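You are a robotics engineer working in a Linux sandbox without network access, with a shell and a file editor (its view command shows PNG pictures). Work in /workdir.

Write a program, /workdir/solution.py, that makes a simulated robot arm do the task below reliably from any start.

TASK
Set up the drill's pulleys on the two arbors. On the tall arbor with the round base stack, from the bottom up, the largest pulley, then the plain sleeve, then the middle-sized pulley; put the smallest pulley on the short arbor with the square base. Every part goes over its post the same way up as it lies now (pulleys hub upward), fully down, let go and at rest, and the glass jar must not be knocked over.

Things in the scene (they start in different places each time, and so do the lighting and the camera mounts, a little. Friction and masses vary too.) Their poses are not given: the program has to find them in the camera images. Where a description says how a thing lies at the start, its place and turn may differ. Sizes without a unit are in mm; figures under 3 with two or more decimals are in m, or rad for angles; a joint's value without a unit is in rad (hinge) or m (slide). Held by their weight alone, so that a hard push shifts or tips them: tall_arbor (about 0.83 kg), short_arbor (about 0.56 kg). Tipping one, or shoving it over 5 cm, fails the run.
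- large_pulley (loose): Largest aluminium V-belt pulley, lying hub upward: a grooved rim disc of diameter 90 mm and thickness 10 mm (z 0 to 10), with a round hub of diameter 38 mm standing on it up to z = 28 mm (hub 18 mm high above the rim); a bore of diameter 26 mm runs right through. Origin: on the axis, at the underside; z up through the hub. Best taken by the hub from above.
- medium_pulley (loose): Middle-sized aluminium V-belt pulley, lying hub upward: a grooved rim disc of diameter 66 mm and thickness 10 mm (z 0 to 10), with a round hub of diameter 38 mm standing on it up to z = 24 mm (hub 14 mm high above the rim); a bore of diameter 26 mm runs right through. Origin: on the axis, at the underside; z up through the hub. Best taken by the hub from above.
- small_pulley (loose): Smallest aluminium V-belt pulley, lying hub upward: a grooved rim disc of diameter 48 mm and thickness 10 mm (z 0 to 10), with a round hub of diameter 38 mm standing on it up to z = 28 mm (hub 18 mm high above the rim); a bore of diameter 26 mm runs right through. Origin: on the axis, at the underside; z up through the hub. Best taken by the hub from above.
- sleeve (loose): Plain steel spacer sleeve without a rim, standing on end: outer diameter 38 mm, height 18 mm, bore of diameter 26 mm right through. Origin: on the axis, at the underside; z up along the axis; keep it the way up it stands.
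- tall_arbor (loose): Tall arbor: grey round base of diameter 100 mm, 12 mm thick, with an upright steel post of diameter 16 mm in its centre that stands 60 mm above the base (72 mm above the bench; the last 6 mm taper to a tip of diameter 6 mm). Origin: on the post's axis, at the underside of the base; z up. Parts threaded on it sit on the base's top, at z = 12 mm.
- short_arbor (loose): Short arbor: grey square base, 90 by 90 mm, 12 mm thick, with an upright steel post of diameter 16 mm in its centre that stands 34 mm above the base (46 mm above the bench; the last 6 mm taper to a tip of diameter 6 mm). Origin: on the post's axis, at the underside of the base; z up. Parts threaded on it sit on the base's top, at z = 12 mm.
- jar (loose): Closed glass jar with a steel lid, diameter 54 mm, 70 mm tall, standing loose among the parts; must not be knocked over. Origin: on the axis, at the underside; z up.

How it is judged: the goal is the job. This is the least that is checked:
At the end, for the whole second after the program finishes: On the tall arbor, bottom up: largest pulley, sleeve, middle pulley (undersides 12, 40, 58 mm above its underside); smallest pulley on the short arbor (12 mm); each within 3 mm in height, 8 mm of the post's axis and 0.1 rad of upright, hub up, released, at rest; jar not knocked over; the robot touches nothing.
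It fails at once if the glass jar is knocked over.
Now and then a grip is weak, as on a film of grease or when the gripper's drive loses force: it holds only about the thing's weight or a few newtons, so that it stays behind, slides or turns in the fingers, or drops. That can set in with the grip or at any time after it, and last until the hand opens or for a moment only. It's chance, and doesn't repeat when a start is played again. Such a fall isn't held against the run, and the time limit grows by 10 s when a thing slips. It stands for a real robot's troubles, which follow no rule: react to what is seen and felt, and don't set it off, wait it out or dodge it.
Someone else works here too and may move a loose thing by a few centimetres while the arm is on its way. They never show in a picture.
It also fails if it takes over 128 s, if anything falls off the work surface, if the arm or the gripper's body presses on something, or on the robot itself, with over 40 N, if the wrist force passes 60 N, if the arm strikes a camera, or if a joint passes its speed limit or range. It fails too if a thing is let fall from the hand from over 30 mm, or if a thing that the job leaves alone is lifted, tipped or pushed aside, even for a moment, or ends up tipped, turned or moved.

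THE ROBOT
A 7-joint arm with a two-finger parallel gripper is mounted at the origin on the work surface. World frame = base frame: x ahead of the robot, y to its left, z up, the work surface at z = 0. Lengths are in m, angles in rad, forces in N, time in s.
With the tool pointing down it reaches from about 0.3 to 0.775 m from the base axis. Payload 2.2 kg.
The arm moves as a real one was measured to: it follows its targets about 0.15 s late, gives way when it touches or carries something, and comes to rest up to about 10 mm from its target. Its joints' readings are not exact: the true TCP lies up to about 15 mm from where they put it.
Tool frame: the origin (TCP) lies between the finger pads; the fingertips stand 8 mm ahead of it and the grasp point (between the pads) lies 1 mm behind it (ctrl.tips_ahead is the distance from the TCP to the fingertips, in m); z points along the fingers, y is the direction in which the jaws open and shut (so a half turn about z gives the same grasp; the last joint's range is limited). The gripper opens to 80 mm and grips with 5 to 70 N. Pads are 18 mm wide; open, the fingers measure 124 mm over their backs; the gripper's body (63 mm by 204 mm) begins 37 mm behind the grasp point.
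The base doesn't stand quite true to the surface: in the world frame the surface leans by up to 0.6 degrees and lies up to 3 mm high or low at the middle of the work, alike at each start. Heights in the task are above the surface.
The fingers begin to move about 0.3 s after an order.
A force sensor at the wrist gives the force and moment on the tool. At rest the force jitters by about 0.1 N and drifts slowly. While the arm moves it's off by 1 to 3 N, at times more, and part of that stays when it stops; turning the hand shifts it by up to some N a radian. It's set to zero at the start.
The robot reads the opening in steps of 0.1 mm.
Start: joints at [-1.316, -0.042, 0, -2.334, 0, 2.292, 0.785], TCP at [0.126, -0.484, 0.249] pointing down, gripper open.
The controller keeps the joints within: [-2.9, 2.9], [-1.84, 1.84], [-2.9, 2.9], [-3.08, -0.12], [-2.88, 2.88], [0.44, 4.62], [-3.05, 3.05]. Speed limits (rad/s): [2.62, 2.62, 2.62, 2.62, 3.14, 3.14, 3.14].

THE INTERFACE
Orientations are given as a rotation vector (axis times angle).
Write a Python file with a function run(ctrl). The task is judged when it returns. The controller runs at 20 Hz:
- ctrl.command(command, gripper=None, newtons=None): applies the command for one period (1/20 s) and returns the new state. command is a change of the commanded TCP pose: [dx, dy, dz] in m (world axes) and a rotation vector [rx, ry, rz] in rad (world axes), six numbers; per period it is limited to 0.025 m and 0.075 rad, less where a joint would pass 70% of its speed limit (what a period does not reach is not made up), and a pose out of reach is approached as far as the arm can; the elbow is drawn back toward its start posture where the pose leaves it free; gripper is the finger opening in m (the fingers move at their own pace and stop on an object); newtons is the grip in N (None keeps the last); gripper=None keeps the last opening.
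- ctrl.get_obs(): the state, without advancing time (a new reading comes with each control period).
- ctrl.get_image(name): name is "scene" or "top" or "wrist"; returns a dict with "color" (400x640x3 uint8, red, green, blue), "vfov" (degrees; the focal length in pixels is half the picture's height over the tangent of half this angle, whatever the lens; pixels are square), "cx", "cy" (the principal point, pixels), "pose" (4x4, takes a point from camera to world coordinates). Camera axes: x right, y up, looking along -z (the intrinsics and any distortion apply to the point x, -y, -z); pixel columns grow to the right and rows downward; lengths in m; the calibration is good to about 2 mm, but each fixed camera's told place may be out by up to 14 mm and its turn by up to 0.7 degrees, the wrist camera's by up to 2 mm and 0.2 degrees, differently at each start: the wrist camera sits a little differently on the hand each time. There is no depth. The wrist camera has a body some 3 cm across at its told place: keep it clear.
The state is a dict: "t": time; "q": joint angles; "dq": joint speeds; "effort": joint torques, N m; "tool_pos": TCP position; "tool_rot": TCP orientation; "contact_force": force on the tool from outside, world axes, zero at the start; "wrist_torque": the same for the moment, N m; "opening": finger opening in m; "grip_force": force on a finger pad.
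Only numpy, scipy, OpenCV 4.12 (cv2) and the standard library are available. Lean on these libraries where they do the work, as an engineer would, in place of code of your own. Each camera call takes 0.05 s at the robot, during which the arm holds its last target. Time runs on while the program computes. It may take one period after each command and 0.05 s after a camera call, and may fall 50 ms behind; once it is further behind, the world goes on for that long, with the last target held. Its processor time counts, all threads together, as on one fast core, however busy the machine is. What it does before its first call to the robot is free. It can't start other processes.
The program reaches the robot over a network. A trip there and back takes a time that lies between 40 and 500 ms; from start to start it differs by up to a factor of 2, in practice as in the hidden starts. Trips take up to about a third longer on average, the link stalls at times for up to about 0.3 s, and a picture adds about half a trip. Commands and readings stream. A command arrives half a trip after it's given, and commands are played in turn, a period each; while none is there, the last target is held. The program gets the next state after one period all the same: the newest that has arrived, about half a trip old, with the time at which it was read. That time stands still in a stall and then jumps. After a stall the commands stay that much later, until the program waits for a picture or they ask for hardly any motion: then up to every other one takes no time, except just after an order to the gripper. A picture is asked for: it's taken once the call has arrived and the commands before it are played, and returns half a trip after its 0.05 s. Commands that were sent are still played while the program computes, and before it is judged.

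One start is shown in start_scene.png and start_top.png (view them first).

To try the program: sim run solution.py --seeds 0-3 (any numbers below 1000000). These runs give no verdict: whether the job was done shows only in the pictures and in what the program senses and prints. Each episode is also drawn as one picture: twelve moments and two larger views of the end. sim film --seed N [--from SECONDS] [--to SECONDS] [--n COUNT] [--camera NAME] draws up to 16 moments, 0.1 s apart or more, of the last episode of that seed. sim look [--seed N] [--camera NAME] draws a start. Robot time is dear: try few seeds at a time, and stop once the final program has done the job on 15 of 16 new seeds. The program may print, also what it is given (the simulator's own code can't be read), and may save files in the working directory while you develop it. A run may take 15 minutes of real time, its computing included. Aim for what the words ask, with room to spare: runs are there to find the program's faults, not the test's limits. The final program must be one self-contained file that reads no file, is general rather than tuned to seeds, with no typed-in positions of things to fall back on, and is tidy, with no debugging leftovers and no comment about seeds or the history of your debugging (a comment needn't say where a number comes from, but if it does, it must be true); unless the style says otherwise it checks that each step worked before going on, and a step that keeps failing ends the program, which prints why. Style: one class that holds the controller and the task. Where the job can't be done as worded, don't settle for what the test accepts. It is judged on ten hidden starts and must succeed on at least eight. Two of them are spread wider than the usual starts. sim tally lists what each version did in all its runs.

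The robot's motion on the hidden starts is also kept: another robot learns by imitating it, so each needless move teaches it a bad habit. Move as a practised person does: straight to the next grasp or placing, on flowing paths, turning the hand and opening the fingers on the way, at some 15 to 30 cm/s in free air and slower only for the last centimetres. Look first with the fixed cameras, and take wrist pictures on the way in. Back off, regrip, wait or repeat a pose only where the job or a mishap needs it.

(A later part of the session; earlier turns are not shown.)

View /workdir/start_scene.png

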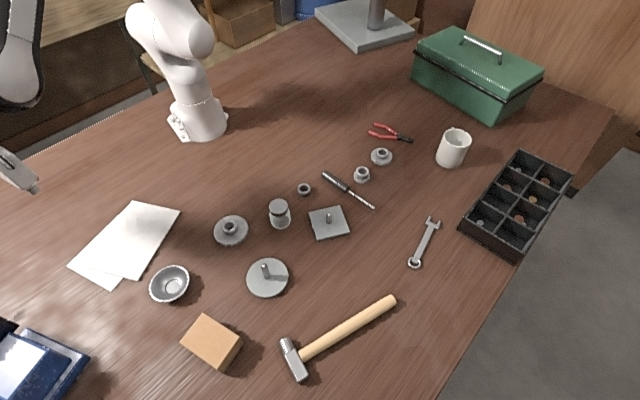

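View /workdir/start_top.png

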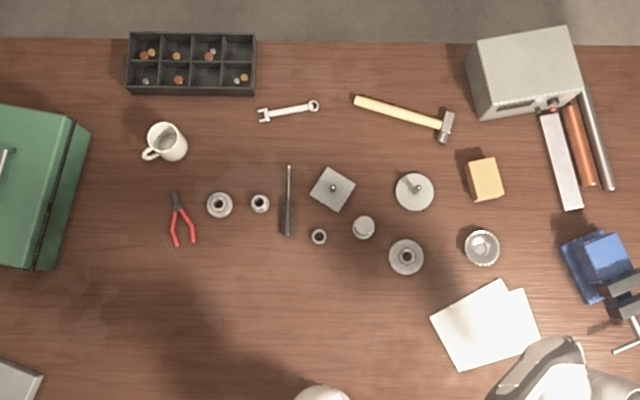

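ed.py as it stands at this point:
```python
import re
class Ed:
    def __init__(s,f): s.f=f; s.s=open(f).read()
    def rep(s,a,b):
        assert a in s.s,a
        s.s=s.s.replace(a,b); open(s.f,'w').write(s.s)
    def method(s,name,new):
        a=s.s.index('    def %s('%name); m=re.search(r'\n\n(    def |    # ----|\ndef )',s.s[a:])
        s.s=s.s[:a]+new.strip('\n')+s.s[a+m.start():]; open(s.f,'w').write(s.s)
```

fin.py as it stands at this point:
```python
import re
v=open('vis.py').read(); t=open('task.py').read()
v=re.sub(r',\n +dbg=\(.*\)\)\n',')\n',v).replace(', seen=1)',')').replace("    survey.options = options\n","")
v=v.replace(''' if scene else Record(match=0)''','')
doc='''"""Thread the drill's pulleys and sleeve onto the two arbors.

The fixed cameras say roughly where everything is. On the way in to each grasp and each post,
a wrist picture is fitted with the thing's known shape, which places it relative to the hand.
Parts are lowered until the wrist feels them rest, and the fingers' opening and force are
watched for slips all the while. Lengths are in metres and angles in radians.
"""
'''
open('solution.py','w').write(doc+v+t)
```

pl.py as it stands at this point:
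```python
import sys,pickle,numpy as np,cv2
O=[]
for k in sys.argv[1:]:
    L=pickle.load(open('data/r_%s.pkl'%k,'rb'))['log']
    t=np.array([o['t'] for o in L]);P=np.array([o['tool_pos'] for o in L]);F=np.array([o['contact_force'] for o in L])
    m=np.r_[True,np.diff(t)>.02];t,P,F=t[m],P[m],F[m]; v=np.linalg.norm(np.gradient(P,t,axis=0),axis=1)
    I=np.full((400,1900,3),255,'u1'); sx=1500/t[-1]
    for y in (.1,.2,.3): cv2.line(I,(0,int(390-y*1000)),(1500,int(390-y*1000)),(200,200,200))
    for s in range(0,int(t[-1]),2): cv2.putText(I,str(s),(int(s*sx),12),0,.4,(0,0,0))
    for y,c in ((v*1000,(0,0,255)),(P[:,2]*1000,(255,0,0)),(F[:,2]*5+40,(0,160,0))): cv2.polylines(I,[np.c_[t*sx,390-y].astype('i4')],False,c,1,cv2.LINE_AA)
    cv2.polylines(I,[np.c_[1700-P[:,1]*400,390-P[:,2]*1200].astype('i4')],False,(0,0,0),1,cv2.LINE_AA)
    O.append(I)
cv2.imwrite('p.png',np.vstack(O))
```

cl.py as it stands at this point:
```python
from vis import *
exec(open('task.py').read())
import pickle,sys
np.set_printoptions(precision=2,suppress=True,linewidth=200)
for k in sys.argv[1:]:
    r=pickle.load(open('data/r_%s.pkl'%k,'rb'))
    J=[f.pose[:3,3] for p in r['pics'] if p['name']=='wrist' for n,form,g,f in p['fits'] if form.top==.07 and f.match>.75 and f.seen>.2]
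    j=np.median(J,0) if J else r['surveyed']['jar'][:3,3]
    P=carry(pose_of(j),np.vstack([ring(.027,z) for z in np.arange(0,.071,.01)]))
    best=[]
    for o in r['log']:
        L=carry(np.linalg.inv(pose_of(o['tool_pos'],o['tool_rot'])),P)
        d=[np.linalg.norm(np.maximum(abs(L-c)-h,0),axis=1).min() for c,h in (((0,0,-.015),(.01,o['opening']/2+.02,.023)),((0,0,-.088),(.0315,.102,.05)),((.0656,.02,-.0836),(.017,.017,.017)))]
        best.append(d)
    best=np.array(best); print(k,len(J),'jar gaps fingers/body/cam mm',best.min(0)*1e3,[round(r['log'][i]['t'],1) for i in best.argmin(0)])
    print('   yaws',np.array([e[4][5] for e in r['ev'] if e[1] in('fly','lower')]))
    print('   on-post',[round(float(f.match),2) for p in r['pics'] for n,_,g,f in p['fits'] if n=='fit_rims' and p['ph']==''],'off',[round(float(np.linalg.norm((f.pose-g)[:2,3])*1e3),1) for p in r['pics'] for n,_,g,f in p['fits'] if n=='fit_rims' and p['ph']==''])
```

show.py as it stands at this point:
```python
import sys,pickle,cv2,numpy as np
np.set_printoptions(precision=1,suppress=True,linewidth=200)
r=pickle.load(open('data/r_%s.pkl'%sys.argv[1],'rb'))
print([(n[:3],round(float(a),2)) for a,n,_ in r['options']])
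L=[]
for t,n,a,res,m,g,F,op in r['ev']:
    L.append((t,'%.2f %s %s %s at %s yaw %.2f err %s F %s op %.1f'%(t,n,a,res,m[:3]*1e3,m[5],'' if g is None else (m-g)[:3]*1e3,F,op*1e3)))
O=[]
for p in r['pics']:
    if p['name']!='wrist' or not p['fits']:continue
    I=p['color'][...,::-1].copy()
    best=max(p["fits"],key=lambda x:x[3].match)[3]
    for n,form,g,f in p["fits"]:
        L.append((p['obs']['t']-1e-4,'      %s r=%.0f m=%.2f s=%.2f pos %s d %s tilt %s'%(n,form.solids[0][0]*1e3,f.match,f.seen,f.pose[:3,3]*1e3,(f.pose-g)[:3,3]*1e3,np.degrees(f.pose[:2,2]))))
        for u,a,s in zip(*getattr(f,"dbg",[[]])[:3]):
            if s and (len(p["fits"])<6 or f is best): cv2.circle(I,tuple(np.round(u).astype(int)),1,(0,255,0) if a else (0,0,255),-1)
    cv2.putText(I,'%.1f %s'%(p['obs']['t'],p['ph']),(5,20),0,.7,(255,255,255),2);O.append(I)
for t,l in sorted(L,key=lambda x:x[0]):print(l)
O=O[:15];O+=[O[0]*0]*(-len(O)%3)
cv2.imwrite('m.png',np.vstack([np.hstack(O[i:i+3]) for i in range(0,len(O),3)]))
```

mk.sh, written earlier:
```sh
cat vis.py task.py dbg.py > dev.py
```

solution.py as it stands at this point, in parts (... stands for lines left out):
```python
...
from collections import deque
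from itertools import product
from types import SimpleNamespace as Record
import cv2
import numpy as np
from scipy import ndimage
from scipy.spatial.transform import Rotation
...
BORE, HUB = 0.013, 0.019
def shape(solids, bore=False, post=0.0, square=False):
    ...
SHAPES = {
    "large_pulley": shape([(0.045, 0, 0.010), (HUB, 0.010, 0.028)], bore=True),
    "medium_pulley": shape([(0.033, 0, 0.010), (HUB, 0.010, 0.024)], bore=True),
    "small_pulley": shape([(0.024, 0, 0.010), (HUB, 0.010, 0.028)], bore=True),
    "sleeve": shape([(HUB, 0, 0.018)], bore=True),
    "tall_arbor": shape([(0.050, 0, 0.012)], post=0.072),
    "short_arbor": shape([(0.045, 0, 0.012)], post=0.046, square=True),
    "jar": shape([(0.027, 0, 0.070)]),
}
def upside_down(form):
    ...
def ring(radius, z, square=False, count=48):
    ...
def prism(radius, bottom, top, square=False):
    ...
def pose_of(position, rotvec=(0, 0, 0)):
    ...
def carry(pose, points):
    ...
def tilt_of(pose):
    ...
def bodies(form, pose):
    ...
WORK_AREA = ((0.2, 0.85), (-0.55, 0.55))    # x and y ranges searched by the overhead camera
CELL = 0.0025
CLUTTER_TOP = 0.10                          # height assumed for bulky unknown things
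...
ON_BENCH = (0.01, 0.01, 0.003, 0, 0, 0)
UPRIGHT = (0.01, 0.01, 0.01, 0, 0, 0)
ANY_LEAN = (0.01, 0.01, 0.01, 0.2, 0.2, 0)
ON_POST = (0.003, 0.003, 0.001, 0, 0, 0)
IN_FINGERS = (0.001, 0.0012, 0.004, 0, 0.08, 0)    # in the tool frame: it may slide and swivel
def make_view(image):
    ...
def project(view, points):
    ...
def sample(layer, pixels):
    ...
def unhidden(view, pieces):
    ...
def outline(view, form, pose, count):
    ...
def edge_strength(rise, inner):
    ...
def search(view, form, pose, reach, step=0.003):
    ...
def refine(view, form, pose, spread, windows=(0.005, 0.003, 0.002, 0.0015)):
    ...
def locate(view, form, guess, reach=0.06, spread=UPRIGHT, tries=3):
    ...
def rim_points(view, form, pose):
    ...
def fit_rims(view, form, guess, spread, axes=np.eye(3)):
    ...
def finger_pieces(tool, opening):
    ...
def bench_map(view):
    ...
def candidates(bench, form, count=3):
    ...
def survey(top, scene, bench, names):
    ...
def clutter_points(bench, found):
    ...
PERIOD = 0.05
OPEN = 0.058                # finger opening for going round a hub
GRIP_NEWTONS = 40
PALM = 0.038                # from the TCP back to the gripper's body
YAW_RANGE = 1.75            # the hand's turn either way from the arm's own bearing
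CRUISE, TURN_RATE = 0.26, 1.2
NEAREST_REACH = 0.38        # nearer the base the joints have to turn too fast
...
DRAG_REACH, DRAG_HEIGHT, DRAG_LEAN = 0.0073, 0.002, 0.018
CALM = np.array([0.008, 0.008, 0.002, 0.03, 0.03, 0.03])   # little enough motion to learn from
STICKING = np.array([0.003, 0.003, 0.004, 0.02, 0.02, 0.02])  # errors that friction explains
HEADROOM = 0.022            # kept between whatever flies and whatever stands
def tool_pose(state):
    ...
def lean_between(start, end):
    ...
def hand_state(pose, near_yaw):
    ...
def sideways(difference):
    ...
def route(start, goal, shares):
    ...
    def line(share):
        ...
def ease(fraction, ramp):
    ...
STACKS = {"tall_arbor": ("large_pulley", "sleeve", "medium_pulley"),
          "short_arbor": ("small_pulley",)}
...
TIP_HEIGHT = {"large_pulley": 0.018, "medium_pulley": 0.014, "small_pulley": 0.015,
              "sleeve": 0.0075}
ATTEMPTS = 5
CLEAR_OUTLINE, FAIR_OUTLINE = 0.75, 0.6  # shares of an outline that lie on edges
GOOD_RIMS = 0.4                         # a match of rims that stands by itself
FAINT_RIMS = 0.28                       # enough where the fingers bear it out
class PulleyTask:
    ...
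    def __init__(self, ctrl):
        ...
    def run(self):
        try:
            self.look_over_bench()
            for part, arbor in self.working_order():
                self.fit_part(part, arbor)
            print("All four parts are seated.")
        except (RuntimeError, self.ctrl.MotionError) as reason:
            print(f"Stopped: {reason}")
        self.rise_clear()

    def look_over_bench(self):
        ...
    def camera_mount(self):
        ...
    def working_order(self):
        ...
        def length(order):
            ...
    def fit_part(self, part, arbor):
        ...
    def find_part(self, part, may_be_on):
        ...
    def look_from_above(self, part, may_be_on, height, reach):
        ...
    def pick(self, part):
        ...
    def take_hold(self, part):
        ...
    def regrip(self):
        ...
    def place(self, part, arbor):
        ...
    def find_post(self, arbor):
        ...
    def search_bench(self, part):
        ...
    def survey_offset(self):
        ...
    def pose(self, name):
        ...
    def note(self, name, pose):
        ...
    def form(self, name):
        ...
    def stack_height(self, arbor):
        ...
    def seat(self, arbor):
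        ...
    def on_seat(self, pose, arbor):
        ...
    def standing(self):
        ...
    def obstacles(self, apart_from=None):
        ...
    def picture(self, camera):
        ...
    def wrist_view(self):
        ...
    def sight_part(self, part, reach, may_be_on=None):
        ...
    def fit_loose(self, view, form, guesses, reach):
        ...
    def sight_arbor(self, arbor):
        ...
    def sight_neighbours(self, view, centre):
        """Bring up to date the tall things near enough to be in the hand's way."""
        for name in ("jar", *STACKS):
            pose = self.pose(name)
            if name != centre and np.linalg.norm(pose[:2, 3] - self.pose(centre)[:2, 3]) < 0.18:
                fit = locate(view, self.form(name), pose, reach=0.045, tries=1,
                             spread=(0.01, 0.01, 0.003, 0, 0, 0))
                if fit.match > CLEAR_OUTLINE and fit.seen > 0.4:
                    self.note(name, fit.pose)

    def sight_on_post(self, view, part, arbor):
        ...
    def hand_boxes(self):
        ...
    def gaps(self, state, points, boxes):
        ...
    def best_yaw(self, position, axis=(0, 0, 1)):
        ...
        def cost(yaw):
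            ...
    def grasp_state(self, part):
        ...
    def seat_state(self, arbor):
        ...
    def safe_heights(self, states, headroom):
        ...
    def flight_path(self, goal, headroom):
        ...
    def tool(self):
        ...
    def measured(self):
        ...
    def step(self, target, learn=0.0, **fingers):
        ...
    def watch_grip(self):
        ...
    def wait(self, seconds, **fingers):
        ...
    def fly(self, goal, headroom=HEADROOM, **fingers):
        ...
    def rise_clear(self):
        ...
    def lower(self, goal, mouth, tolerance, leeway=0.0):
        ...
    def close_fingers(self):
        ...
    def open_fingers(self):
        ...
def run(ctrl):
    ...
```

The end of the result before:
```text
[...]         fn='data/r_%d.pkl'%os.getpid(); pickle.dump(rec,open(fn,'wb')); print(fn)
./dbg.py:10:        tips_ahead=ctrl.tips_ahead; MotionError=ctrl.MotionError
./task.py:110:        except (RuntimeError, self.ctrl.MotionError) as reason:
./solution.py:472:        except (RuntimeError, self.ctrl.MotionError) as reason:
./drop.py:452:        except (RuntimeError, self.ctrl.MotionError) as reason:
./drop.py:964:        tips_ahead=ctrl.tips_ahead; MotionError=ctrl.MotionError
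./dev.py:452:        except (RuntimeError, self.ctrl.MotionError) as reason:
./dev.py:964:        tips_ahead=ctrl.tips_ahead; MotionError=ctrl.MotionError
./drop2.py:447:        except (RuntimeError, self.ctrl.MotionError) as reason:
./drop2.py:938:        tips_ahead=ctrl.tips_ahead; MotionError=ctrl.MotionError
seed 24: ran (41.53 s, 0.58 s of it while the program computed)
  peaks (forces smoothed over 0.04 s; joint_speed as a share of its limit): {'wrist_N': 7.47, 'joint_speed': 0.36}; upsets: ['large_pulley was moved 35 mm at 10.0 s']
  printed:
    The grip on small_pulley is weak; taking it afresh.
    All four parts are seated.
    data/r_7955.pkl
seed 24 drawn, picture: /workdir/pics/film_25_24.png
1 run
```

```bash
cd /workdir && python3 - <<'E'
from ed import Ed
Ed('task.py').rep("except (RuntimeError, self.ctrl.MotionError) as reason","except RuntimeError as reason")
E
python3 fin.py; sh mk.sh; python3 pl.py 7955; python3 cl.py 7955; python3 show.py 7955 | head -60
```

View /workdir/pics/film_25_24.png

View /workdir/p.png

```text
7955 3 jar gaps fingers/body/cam mm [29.73  9.62 58.09] [15.6, 16.0, 13.0]
   yaws [-0.57 -0.56 -0.58 -0.58 -0.59 -0.57  0.16  0.48  1.    1.08  0.89  0.86  0.91  0.93  0.94  0.93  0.77  0.78]
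   on-post [0.53, 0.53, 0.54, 0.53] off [2.4, 2.5, 2.4, 0.8]
[('lar', 1.14), ('lar', 0.67), ('med', 1.18), ('sma', 1.05), ('sma', 0.39), ('sle', 0.96), ('tal', 1.45), ('sho', 1.37), ('jar', 1.12), ('jar', 0.23)]
4.95 fly [] True at [362.7 298.8 131.1] yaw -0.57 err [-1.3 -9.2 27.6] F [0.8 1.  0.7] op 58.0
      locate r=24 m=0.94 s=1.00 pos [385.8 290.4   5.2] d [ 21.7 -17.6   4.7] tilt [-1.7  0.6]
5.11 sight_part ['small_pulley'] True at [362.6 305.7 112.4] yaw -0.56 err  F [-0.4  0.4 -0.1] op 58.0
6.31 lower [] True at [387.1 292.2  33.4] yaw -0.56 err [1.4 1.8 4.2] F [ 0.2  0.1 -0.5] op 58.0
7.01 close_fingers [] True at [388.1 291.6  29.2] yaw -0.57 err  F [-1.1 -1.2  5.4] op 37.4
7.16 fly [] False at [388.3 291.9  29.1] yaw -0.58 err [-12.3 424.1 -73.9] F [ 0.3 -0.5  0.4] op 37.9
7.71 open_fingers [] None at [388.4 292.   28.3] yaw -0.58 err  F [-0.  -0.3  0.1] op 46.3
7.76 lower [] True at [388.4 292.1  28.3] yaw -0.58 err [ 0.3  0.5 -0.9] F [-0.1 -0.2 -0.1] op 51.2
8.46 close_fingers [] True at [388.9 292.1  27.9] yaw -0.58 err  F [-0.4 -0.3  0.7] op 37.5
8.46 regrip [] True at [388.9 292.1  27.9] yaw -0.58 err  F [-0.4 -0.3  0.7] op 37.5
10.76 fly [] True at [ 396.5 -121.3  121.5] yaw -0.59 err [-4.4 11.1 19.8] F [ 0.3 -0.8 -0.6] op 37.5
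      fit_rims r=24 m=0.47 s=1.00 pos [ 394.5 -127.    96.7] d [-1.7  1.1  1.2] tilt [ 1.9 -1.2]
      locate r=45 m=0.99 s=0.82 pos [ 406.6 -145.3    2.5] d [  7.3 -14.   -1.6] tilt [0. 0.]
      locate r=27 m=0.00 s=0.19 pos [ 526.1 -126.8    1. ] d [-33.  42.   0.] tilt [0. 0.]
10.93 sight_arbor ['short_arbor'] True at [ 398.8 -133.8  109.2] yaw -0.58 err  F [ 0.6 -0.3 -1.2] op 37.5
12.28 lower [] True at [ 411.2 -148.2   36.2] yaw -0.57 err [ 1.3 -0.7  1.3] F [-4.7  2.5 16.5] op 37.5
12.78 open_fingers [] None at [ 412.8 -148.3   36.1] yaw -0.57 err  F [-0.2 -0.3 -0.2] op 45.9
      fit_rims r=24 m=0.53 s=1.00 pos [ 408.9 -145.7   12.4] d [ 2.4 -0.4 -2.1] tilt [0. 0.]
12.94 sight_on_post ['small_pulley', 'short_arbor'] True at [ 412.8 -147.9   35.9] yaw -0.57 err  F [ 0.   0.  -0.2] op 57.3
14.59 fly [] True at [609.4 -78.7 127.9] yaw 0.16 err [-14.1  -1.2  19.8] F [1.5 0.8 0.1] op 58.0
      locate r=45 m=0.88 s=0.90 pos [593.5 -98.9   5.5] d [-30.  -21.4   3.4] tilt [-1.2  0.4]
      locate r=27 m=0.75 s=0.18 pos [ 558.4 -180.5    1.2] d [ -0.6 -11.7   0.1] tilt [0. 0.]
14.76 sight_part ['large_pulley'] True at [624.5 -77.1 112.1] yaw 0.22 err  F [ 0.3  0.1 -0.8] op 58.0
16.06 lower [] True at [591.2 -97.4  35.5] yaw 0.48 err [-2.1  1.5  4.8] F [ 0.2 -0.3 -0.2] op 58.0
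16.76 close_fingers [] True at [593.4 -98.5  32.3] yaw 0.49 err  F [-0.9  0.   2. ] op 37.4
18.46 fly [] True at [ 596.7 -288.6  146.8] yaw 1.00 err [-5.4  7.  14.4] F [ 0.2 -1.1 -2.2] op 37.4
      fit_rims r=45 m=0.68 s=1.00 pos [ 598.7 -297.1  111.2] d [-0.3  0.2 -2.1] tilt [-1.9  0.4]
      locate r=50 m=1.00 s=0.46 pos [ 607.6 -303.     4.9] d [ 5.7 -7.2  2.2] tilt [0. 0.]
      locate r=27 m=0.84 s=0.26 pos [ 556.1 -179.1    3.7] d [ 0.4 -5.3  0.1] tilt [0. 0.]
18.62 sight_arbor ['tall_arbor'] True at [ 600.5 -299.4  133.3] yaw 1.05 err  F [ 0.1 -0.2 -3.4] op 37.4
20.32 lower [] True at [ 610.5 -303.6   44.2] yaw 1.08 err [ 2.3 -0.7 -2.4] F [-0.2  0.1  1.5] op 37.3
20.82 open_fingers [] None at [ 610.7 -304.2   44.1] yaw 1.08 err  F [ 0.7 -0.2 -0.2] op 45.8
      fit_rims r=45 m=0.53 s=1.00 pos [ 610.1 -303.4   14.2] d [ 2.5 -0.4 -2.7] tilt [0. 0.]
20.98 sight_on_post ['large_pulley', 'tall_arbor'] True at [ 610.6 -304.5   44.1] yaw 1.08 err  F [ 0.6 -0.4 -0. ] op 57.2
24.18 fly [] True at [640.1 259.6 124.7] yaw 0.89 err [-11.4 -42.9  25.3] F [ 1.1 -0.4 -1.7] op 58.0
      locate r=19 m=0.92 s=1.00 pos [657.8 304.8   8.5] d [6.3 2.3 4.5] tilt [-1.6 -0.4]
24.51 sight_part ['sleeve'] True at [648.8 305.2 104.9] yaw 0.87 err  F [0.2 0.7 1.1] op 58.0
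25.47 lower [] True at [658.  305.2  28.5] yaw 0.86 err [0.4 0.4 4.3] F [ 0.1 -0.6 -0.5] op 58.0
26.17 close_fingers [] True at [660.7 306.1  24.8] yaw 0.86 err  F [-0.1 -0.   0.7] op 37.8
29.32 fly [] True at [ 604.9 -292.9  139.7] yaw 0.91 err [-4.5  7.8 16.7] F [-0.3 -0.7 -0.3] op 37.8
      fit_rims r=19 m=0.72 s=1.00 pos [ 602.9 -304.1  116.3] d [-1.  -0.1 -1.8] tilt [-0.4  2.1]
      locate r=50 m=0.69 s=0.88 pos [ 608.2 -303.2    6.9] d [ 0.6 -0.2  2. ] tilt [0. 0.]
      locate r=27 m=1.00 s=0.24 pos [ 556.3 -179.     4.6] d [-1.1 -6.3  0.5] tilt [0. 0.]
29.48 sight_arbor ['tall_arbor'] True at [ 606.6 -304.9  126.9] yaw 0.92 err  F [ 1.2 -1.2 -1.3] op 37.8
30.78 lower [] True at [ 612.2 -301.    59.6] yaw 0.93 err [ 1.2 -0.2 -5.3] F [-3.   1.6 11.7] op 37.8
31.28 open_fingers [] None at [ 612.9 -301.1   59.5] yaw 0.93 err  F [ 0.8  0.1 -0.1] op 46.2
      fit_rims r=19 m=0.54 s=1.00 pos [ 610.6 -303.2   43.8] d [ 2.4 -0.  -3.1] tilt [0. 0.]
31.44 sight_on_post ['sleeve', 'tall_arbor'] True at [ 613.  -300.8   59.4] yaw 0.93 err  F [ 0.6  0.  -0.3] op 57.3
33.59 fly [] True at [562.   37.2 119.5] yaw 0.94 err [ 6.  -7.1 12.5] F [0.4 1.1 0.6] op 58.0
      locate r=33 m=0.90 s=1.00 pos [559.6  45.1   6.1] d [3.6 0.9 1.2] tilt [-1.7  0. ]
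33.76 sight_part ['medium_pulley'] True at [558.8  47.6 112.6] yaw 0.94 err  F [0.3 1.2 0.2] op 58.0
34.76 lower [] True at [560.7  45.5  31.5] yaw 0.93 err [1.3 0.4 3.9] F [ 0.7  0.1 -0.2] op 58.0
35.46 close_fingers [] True at [561.2  45.2  28. ] yaw 0.93 err  F [0.2 0.1 1.2] op 37.7
37.51 fly [] True at [ 602.  -294.1  148. ] yaw 0.77 err [-7.   8.4 16.7] F [ 0.4 -0.3 -0.5] op 37.7
      fit_rims r=33 m=0.61 s=1.00 pos [ 604.7 -303.2  117.3] d [ 0.1  0.7 -2.3] tilt [-2.2  0.9]
      locate r=50 m=0.87 s=0.57 pos [ 608.1 -303.2    6. ] d [-0.1 -0.  -0.9] tilt [0. 0.]
      locate r=27 m=0.97 s=0.32 pos [ 557.  -179.5    5.4] d [-2.1 -7.6  0.9] tilt [0. 0.]
37.67 sight_arbor ['tall_arbor'] True at [ 607.5 -306.7  133.1] yaw 0.77 err  F [ 0.4 -0.2 -1.7] op 37.7
38.78 lower [] True at [ 607.9 -302.7   85.3] yaw 0.78 err [-0.9  0.5 -3.3] F [-2.3  2.   9.8] op 37.7
```

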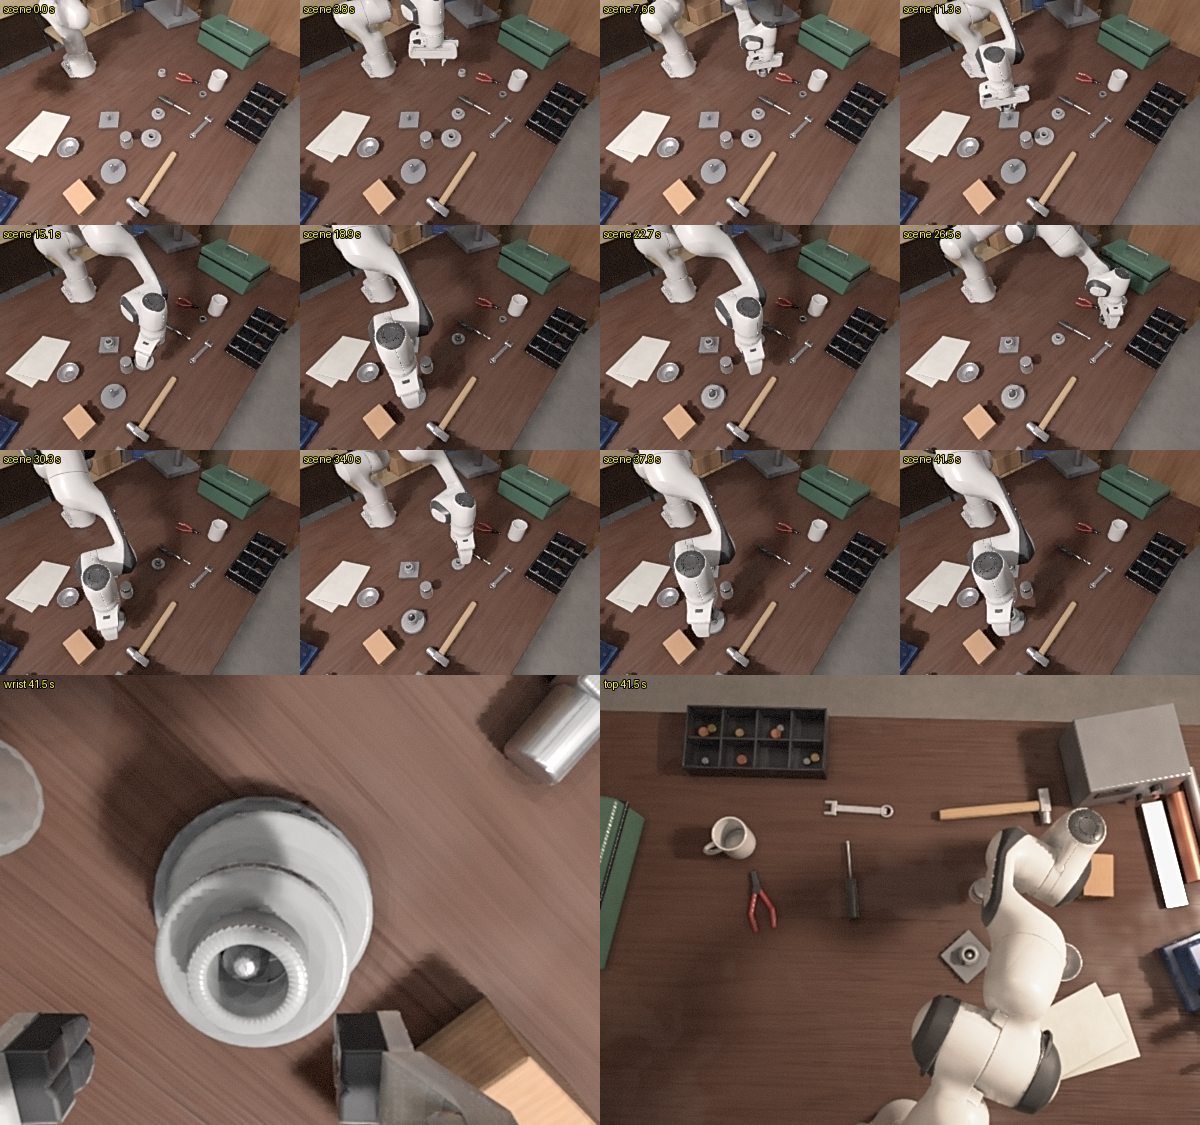

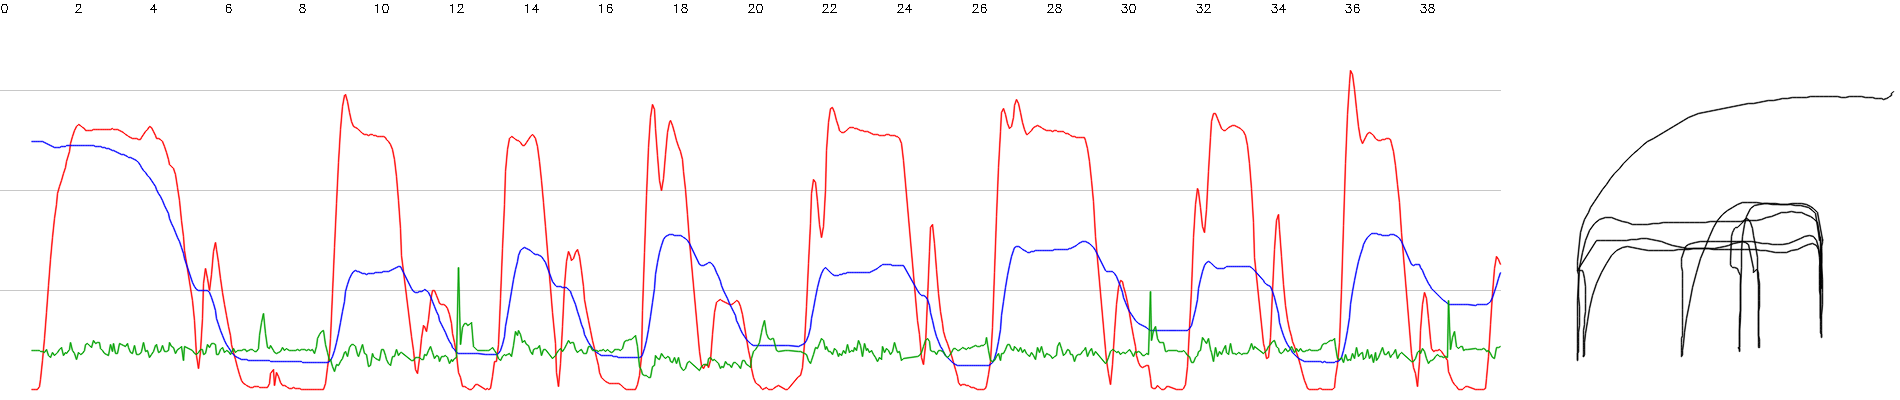

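```bash
cd /workdir && cat > jj.py <<'E'
import pickle,glob,numpy as np
rows=[]
for f in sorted(glob.glob('data/r_*.pkl')):
    try: r=pickle.load(open(f,'rb'))
    except Exception as e: continue
    fits=[(g[:3,3],x) for p in r['pics'] if p['name']=='wrist' for n,fo,g,x in p.get('fits',[]) if abs(fo.solids[0][0]-.027)<1e-6]
    if not fits: continue
    best=max(fits,key=lambda a:a[1].match*a[1].seen)[1]
    print(f,'best m %.2f s %.2f'%(best.match,best.seen), ' | '.join('m%.2f s%.2f sh%.0f e%.0f'%(x.match,x.seen,1e3*np.linalg.norm((x.pose[:3,3]-g)[:2]),1e3*np.linalg.norm((x.pose-best.pose)[:2,3])) for g,x in fits if x is not best and x.match>0.4))
E
python3 jj.py
```

```text
data/r_12440.pkl best m 0.84 s 0.47 m0.67 s0.47 sh7 e5 | m0.80 s0.17 sh5 e5
data/r_12441.pkl best m 0.95 s 0.40 m1.00 s0.25 sh3 e4 | m0.83 s0.24 sh1 e0
data/r_1358.pkl best m 0.58 s 0.62 m0.78 s0.42 sh23 e2 | m0.50 s0.62 sh4 e4 | m0.61 s0.58 sh4 e2
data/r_1359.pkl best m 0.49 s 0.47 m0.80 s0.21 sh7 e5
data/r_1360.pkl best m 0.95 s 0.23 m0.75 s0.18 sh5 e4 | m0.70 s0.15 sh6 e3 | m1.00 s0.21 sh7 e3
data/r_1361.pkl best m 0.57 s 0.44 
data/r_16177.pkl best m 0.88 s 0.53 m0.72 s0.26 sh1 e1
data/r_16178.pkl best m 0.64 s 0.46 
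data/r_16180.pkl best m 0.89 s 0.28 
data/r_21147.pkl best m 0.91 s 0.36 m0.96 s0.24 sh4 e3 | m0.55 s0.11 sh5 e2
data/r_22967.pkl best m 0.00 s 0.11 
data/r_22968.pkl best m 0.10 s 0.07 
data/r_27414.pkl best m 0.45 s 0.20 
data/r_29191.pkl best m 0.15 s 0.15 
data/r_29194.pkl best m 0.00 s 0.06 
data/r_7601.pkl best m 0.00 s 0.03 
data/r_7955.pkl best m 0.97 s 0.32 m0.75 s0.18 sh12 e2 | m0.84 s0.26 sh5 e1 | m1.00 s0.24 sh6 e1
data/r_9264.pkl best m 0.82 s 0.47 m0.94 s0.32 sh2 e4 | m0.90 s0.21 sh7 e7
```

```bash
cd /workdir && python3 - <<'E'
from ed import Ed
e=Ed('task.py')
e.rep('''        """Bring up to date the tall things near enough to be in the hand's way."""
''','''        """Bring up to date the tall things near enough to be in the hand's way. For the jar,
        a glimpse of its near side will do if it agrees with what is known."""
''')
e.rep('''                if fit.match > CLEAR_OUTLINE and fit.seen > 0.4:
''','''                glimpsed = (name == "jar" and fit.match > FAIR_OUTLINE and fit.seen > 0.15
                            and np.linalg.norm((fit.pose - pose)[:2, 3]) < 0.025)
                if glimpsed or (fit.match > CLEAR_OUTLINE and fit.seen > 0.4):
''')
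E
python3 fin.py; sh mk.sh; python3 -m pyflakes solution.py 2>&1 | head; sim run solution.py --seeds 100-103
```

```text
seed 100: ran (42.73 s, 0.76 s of it while the program computed)
  peaks (forces smoothed over 0.04 s; joint_speed as a share of its limit): {'wrist_N': 5.67, 'joint_speed': 0.4}
  printed:
    All four parts are seated.
seed 101: ran (34.93 s, 0.59 s of it while the program computed)
  peaks (forces smoothed over 0.04 s; joint_speed as a share of its limit): {'wrist_N': 7.1, 'joint_speed': 0.27}
  printed:
    All four parts are seated.
seed 102: ran (34.89 s, 0.44 s of it while the program computed)
  peaks (forces smoothed over 0.04 s; joint_speed as a share of its limit): {'wrist_N': 9.51, 'joint_speed': 0.28}; upsets: ['large_pulley was moved 26 mm at 3.6 s']
  printed:
    All four parts are seated.
seed 103: ran (36.93 s, 0.46 s of it while the program computed)
  peaks (forces smoothed over 0.04 s; joint_speed as a share of its limit): {'wrist_N': 6.99, 'joint_speed': 0.3}; upsets: ['large_pulley was moved 18 mm at 6.9 s']
  printed:
    All four parts are seated.
seed 100 drawn, picture: /workdir/pics/film_29_100.png
seed 101 drawn, picture: /workdir/pics/film_29_101.png
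seed 102 drawn, picture: /workdir/pics/film_29_102.png
seed 103 drawn, picture: /workdir/pics/film_29_103.png
4 run
```

View /workdir/pics/film_29_100.png

View /workdir/pics/film_29_101.png

View /workdir/pics/film_29_102.png

View /workdir/pics/film_29_103.png

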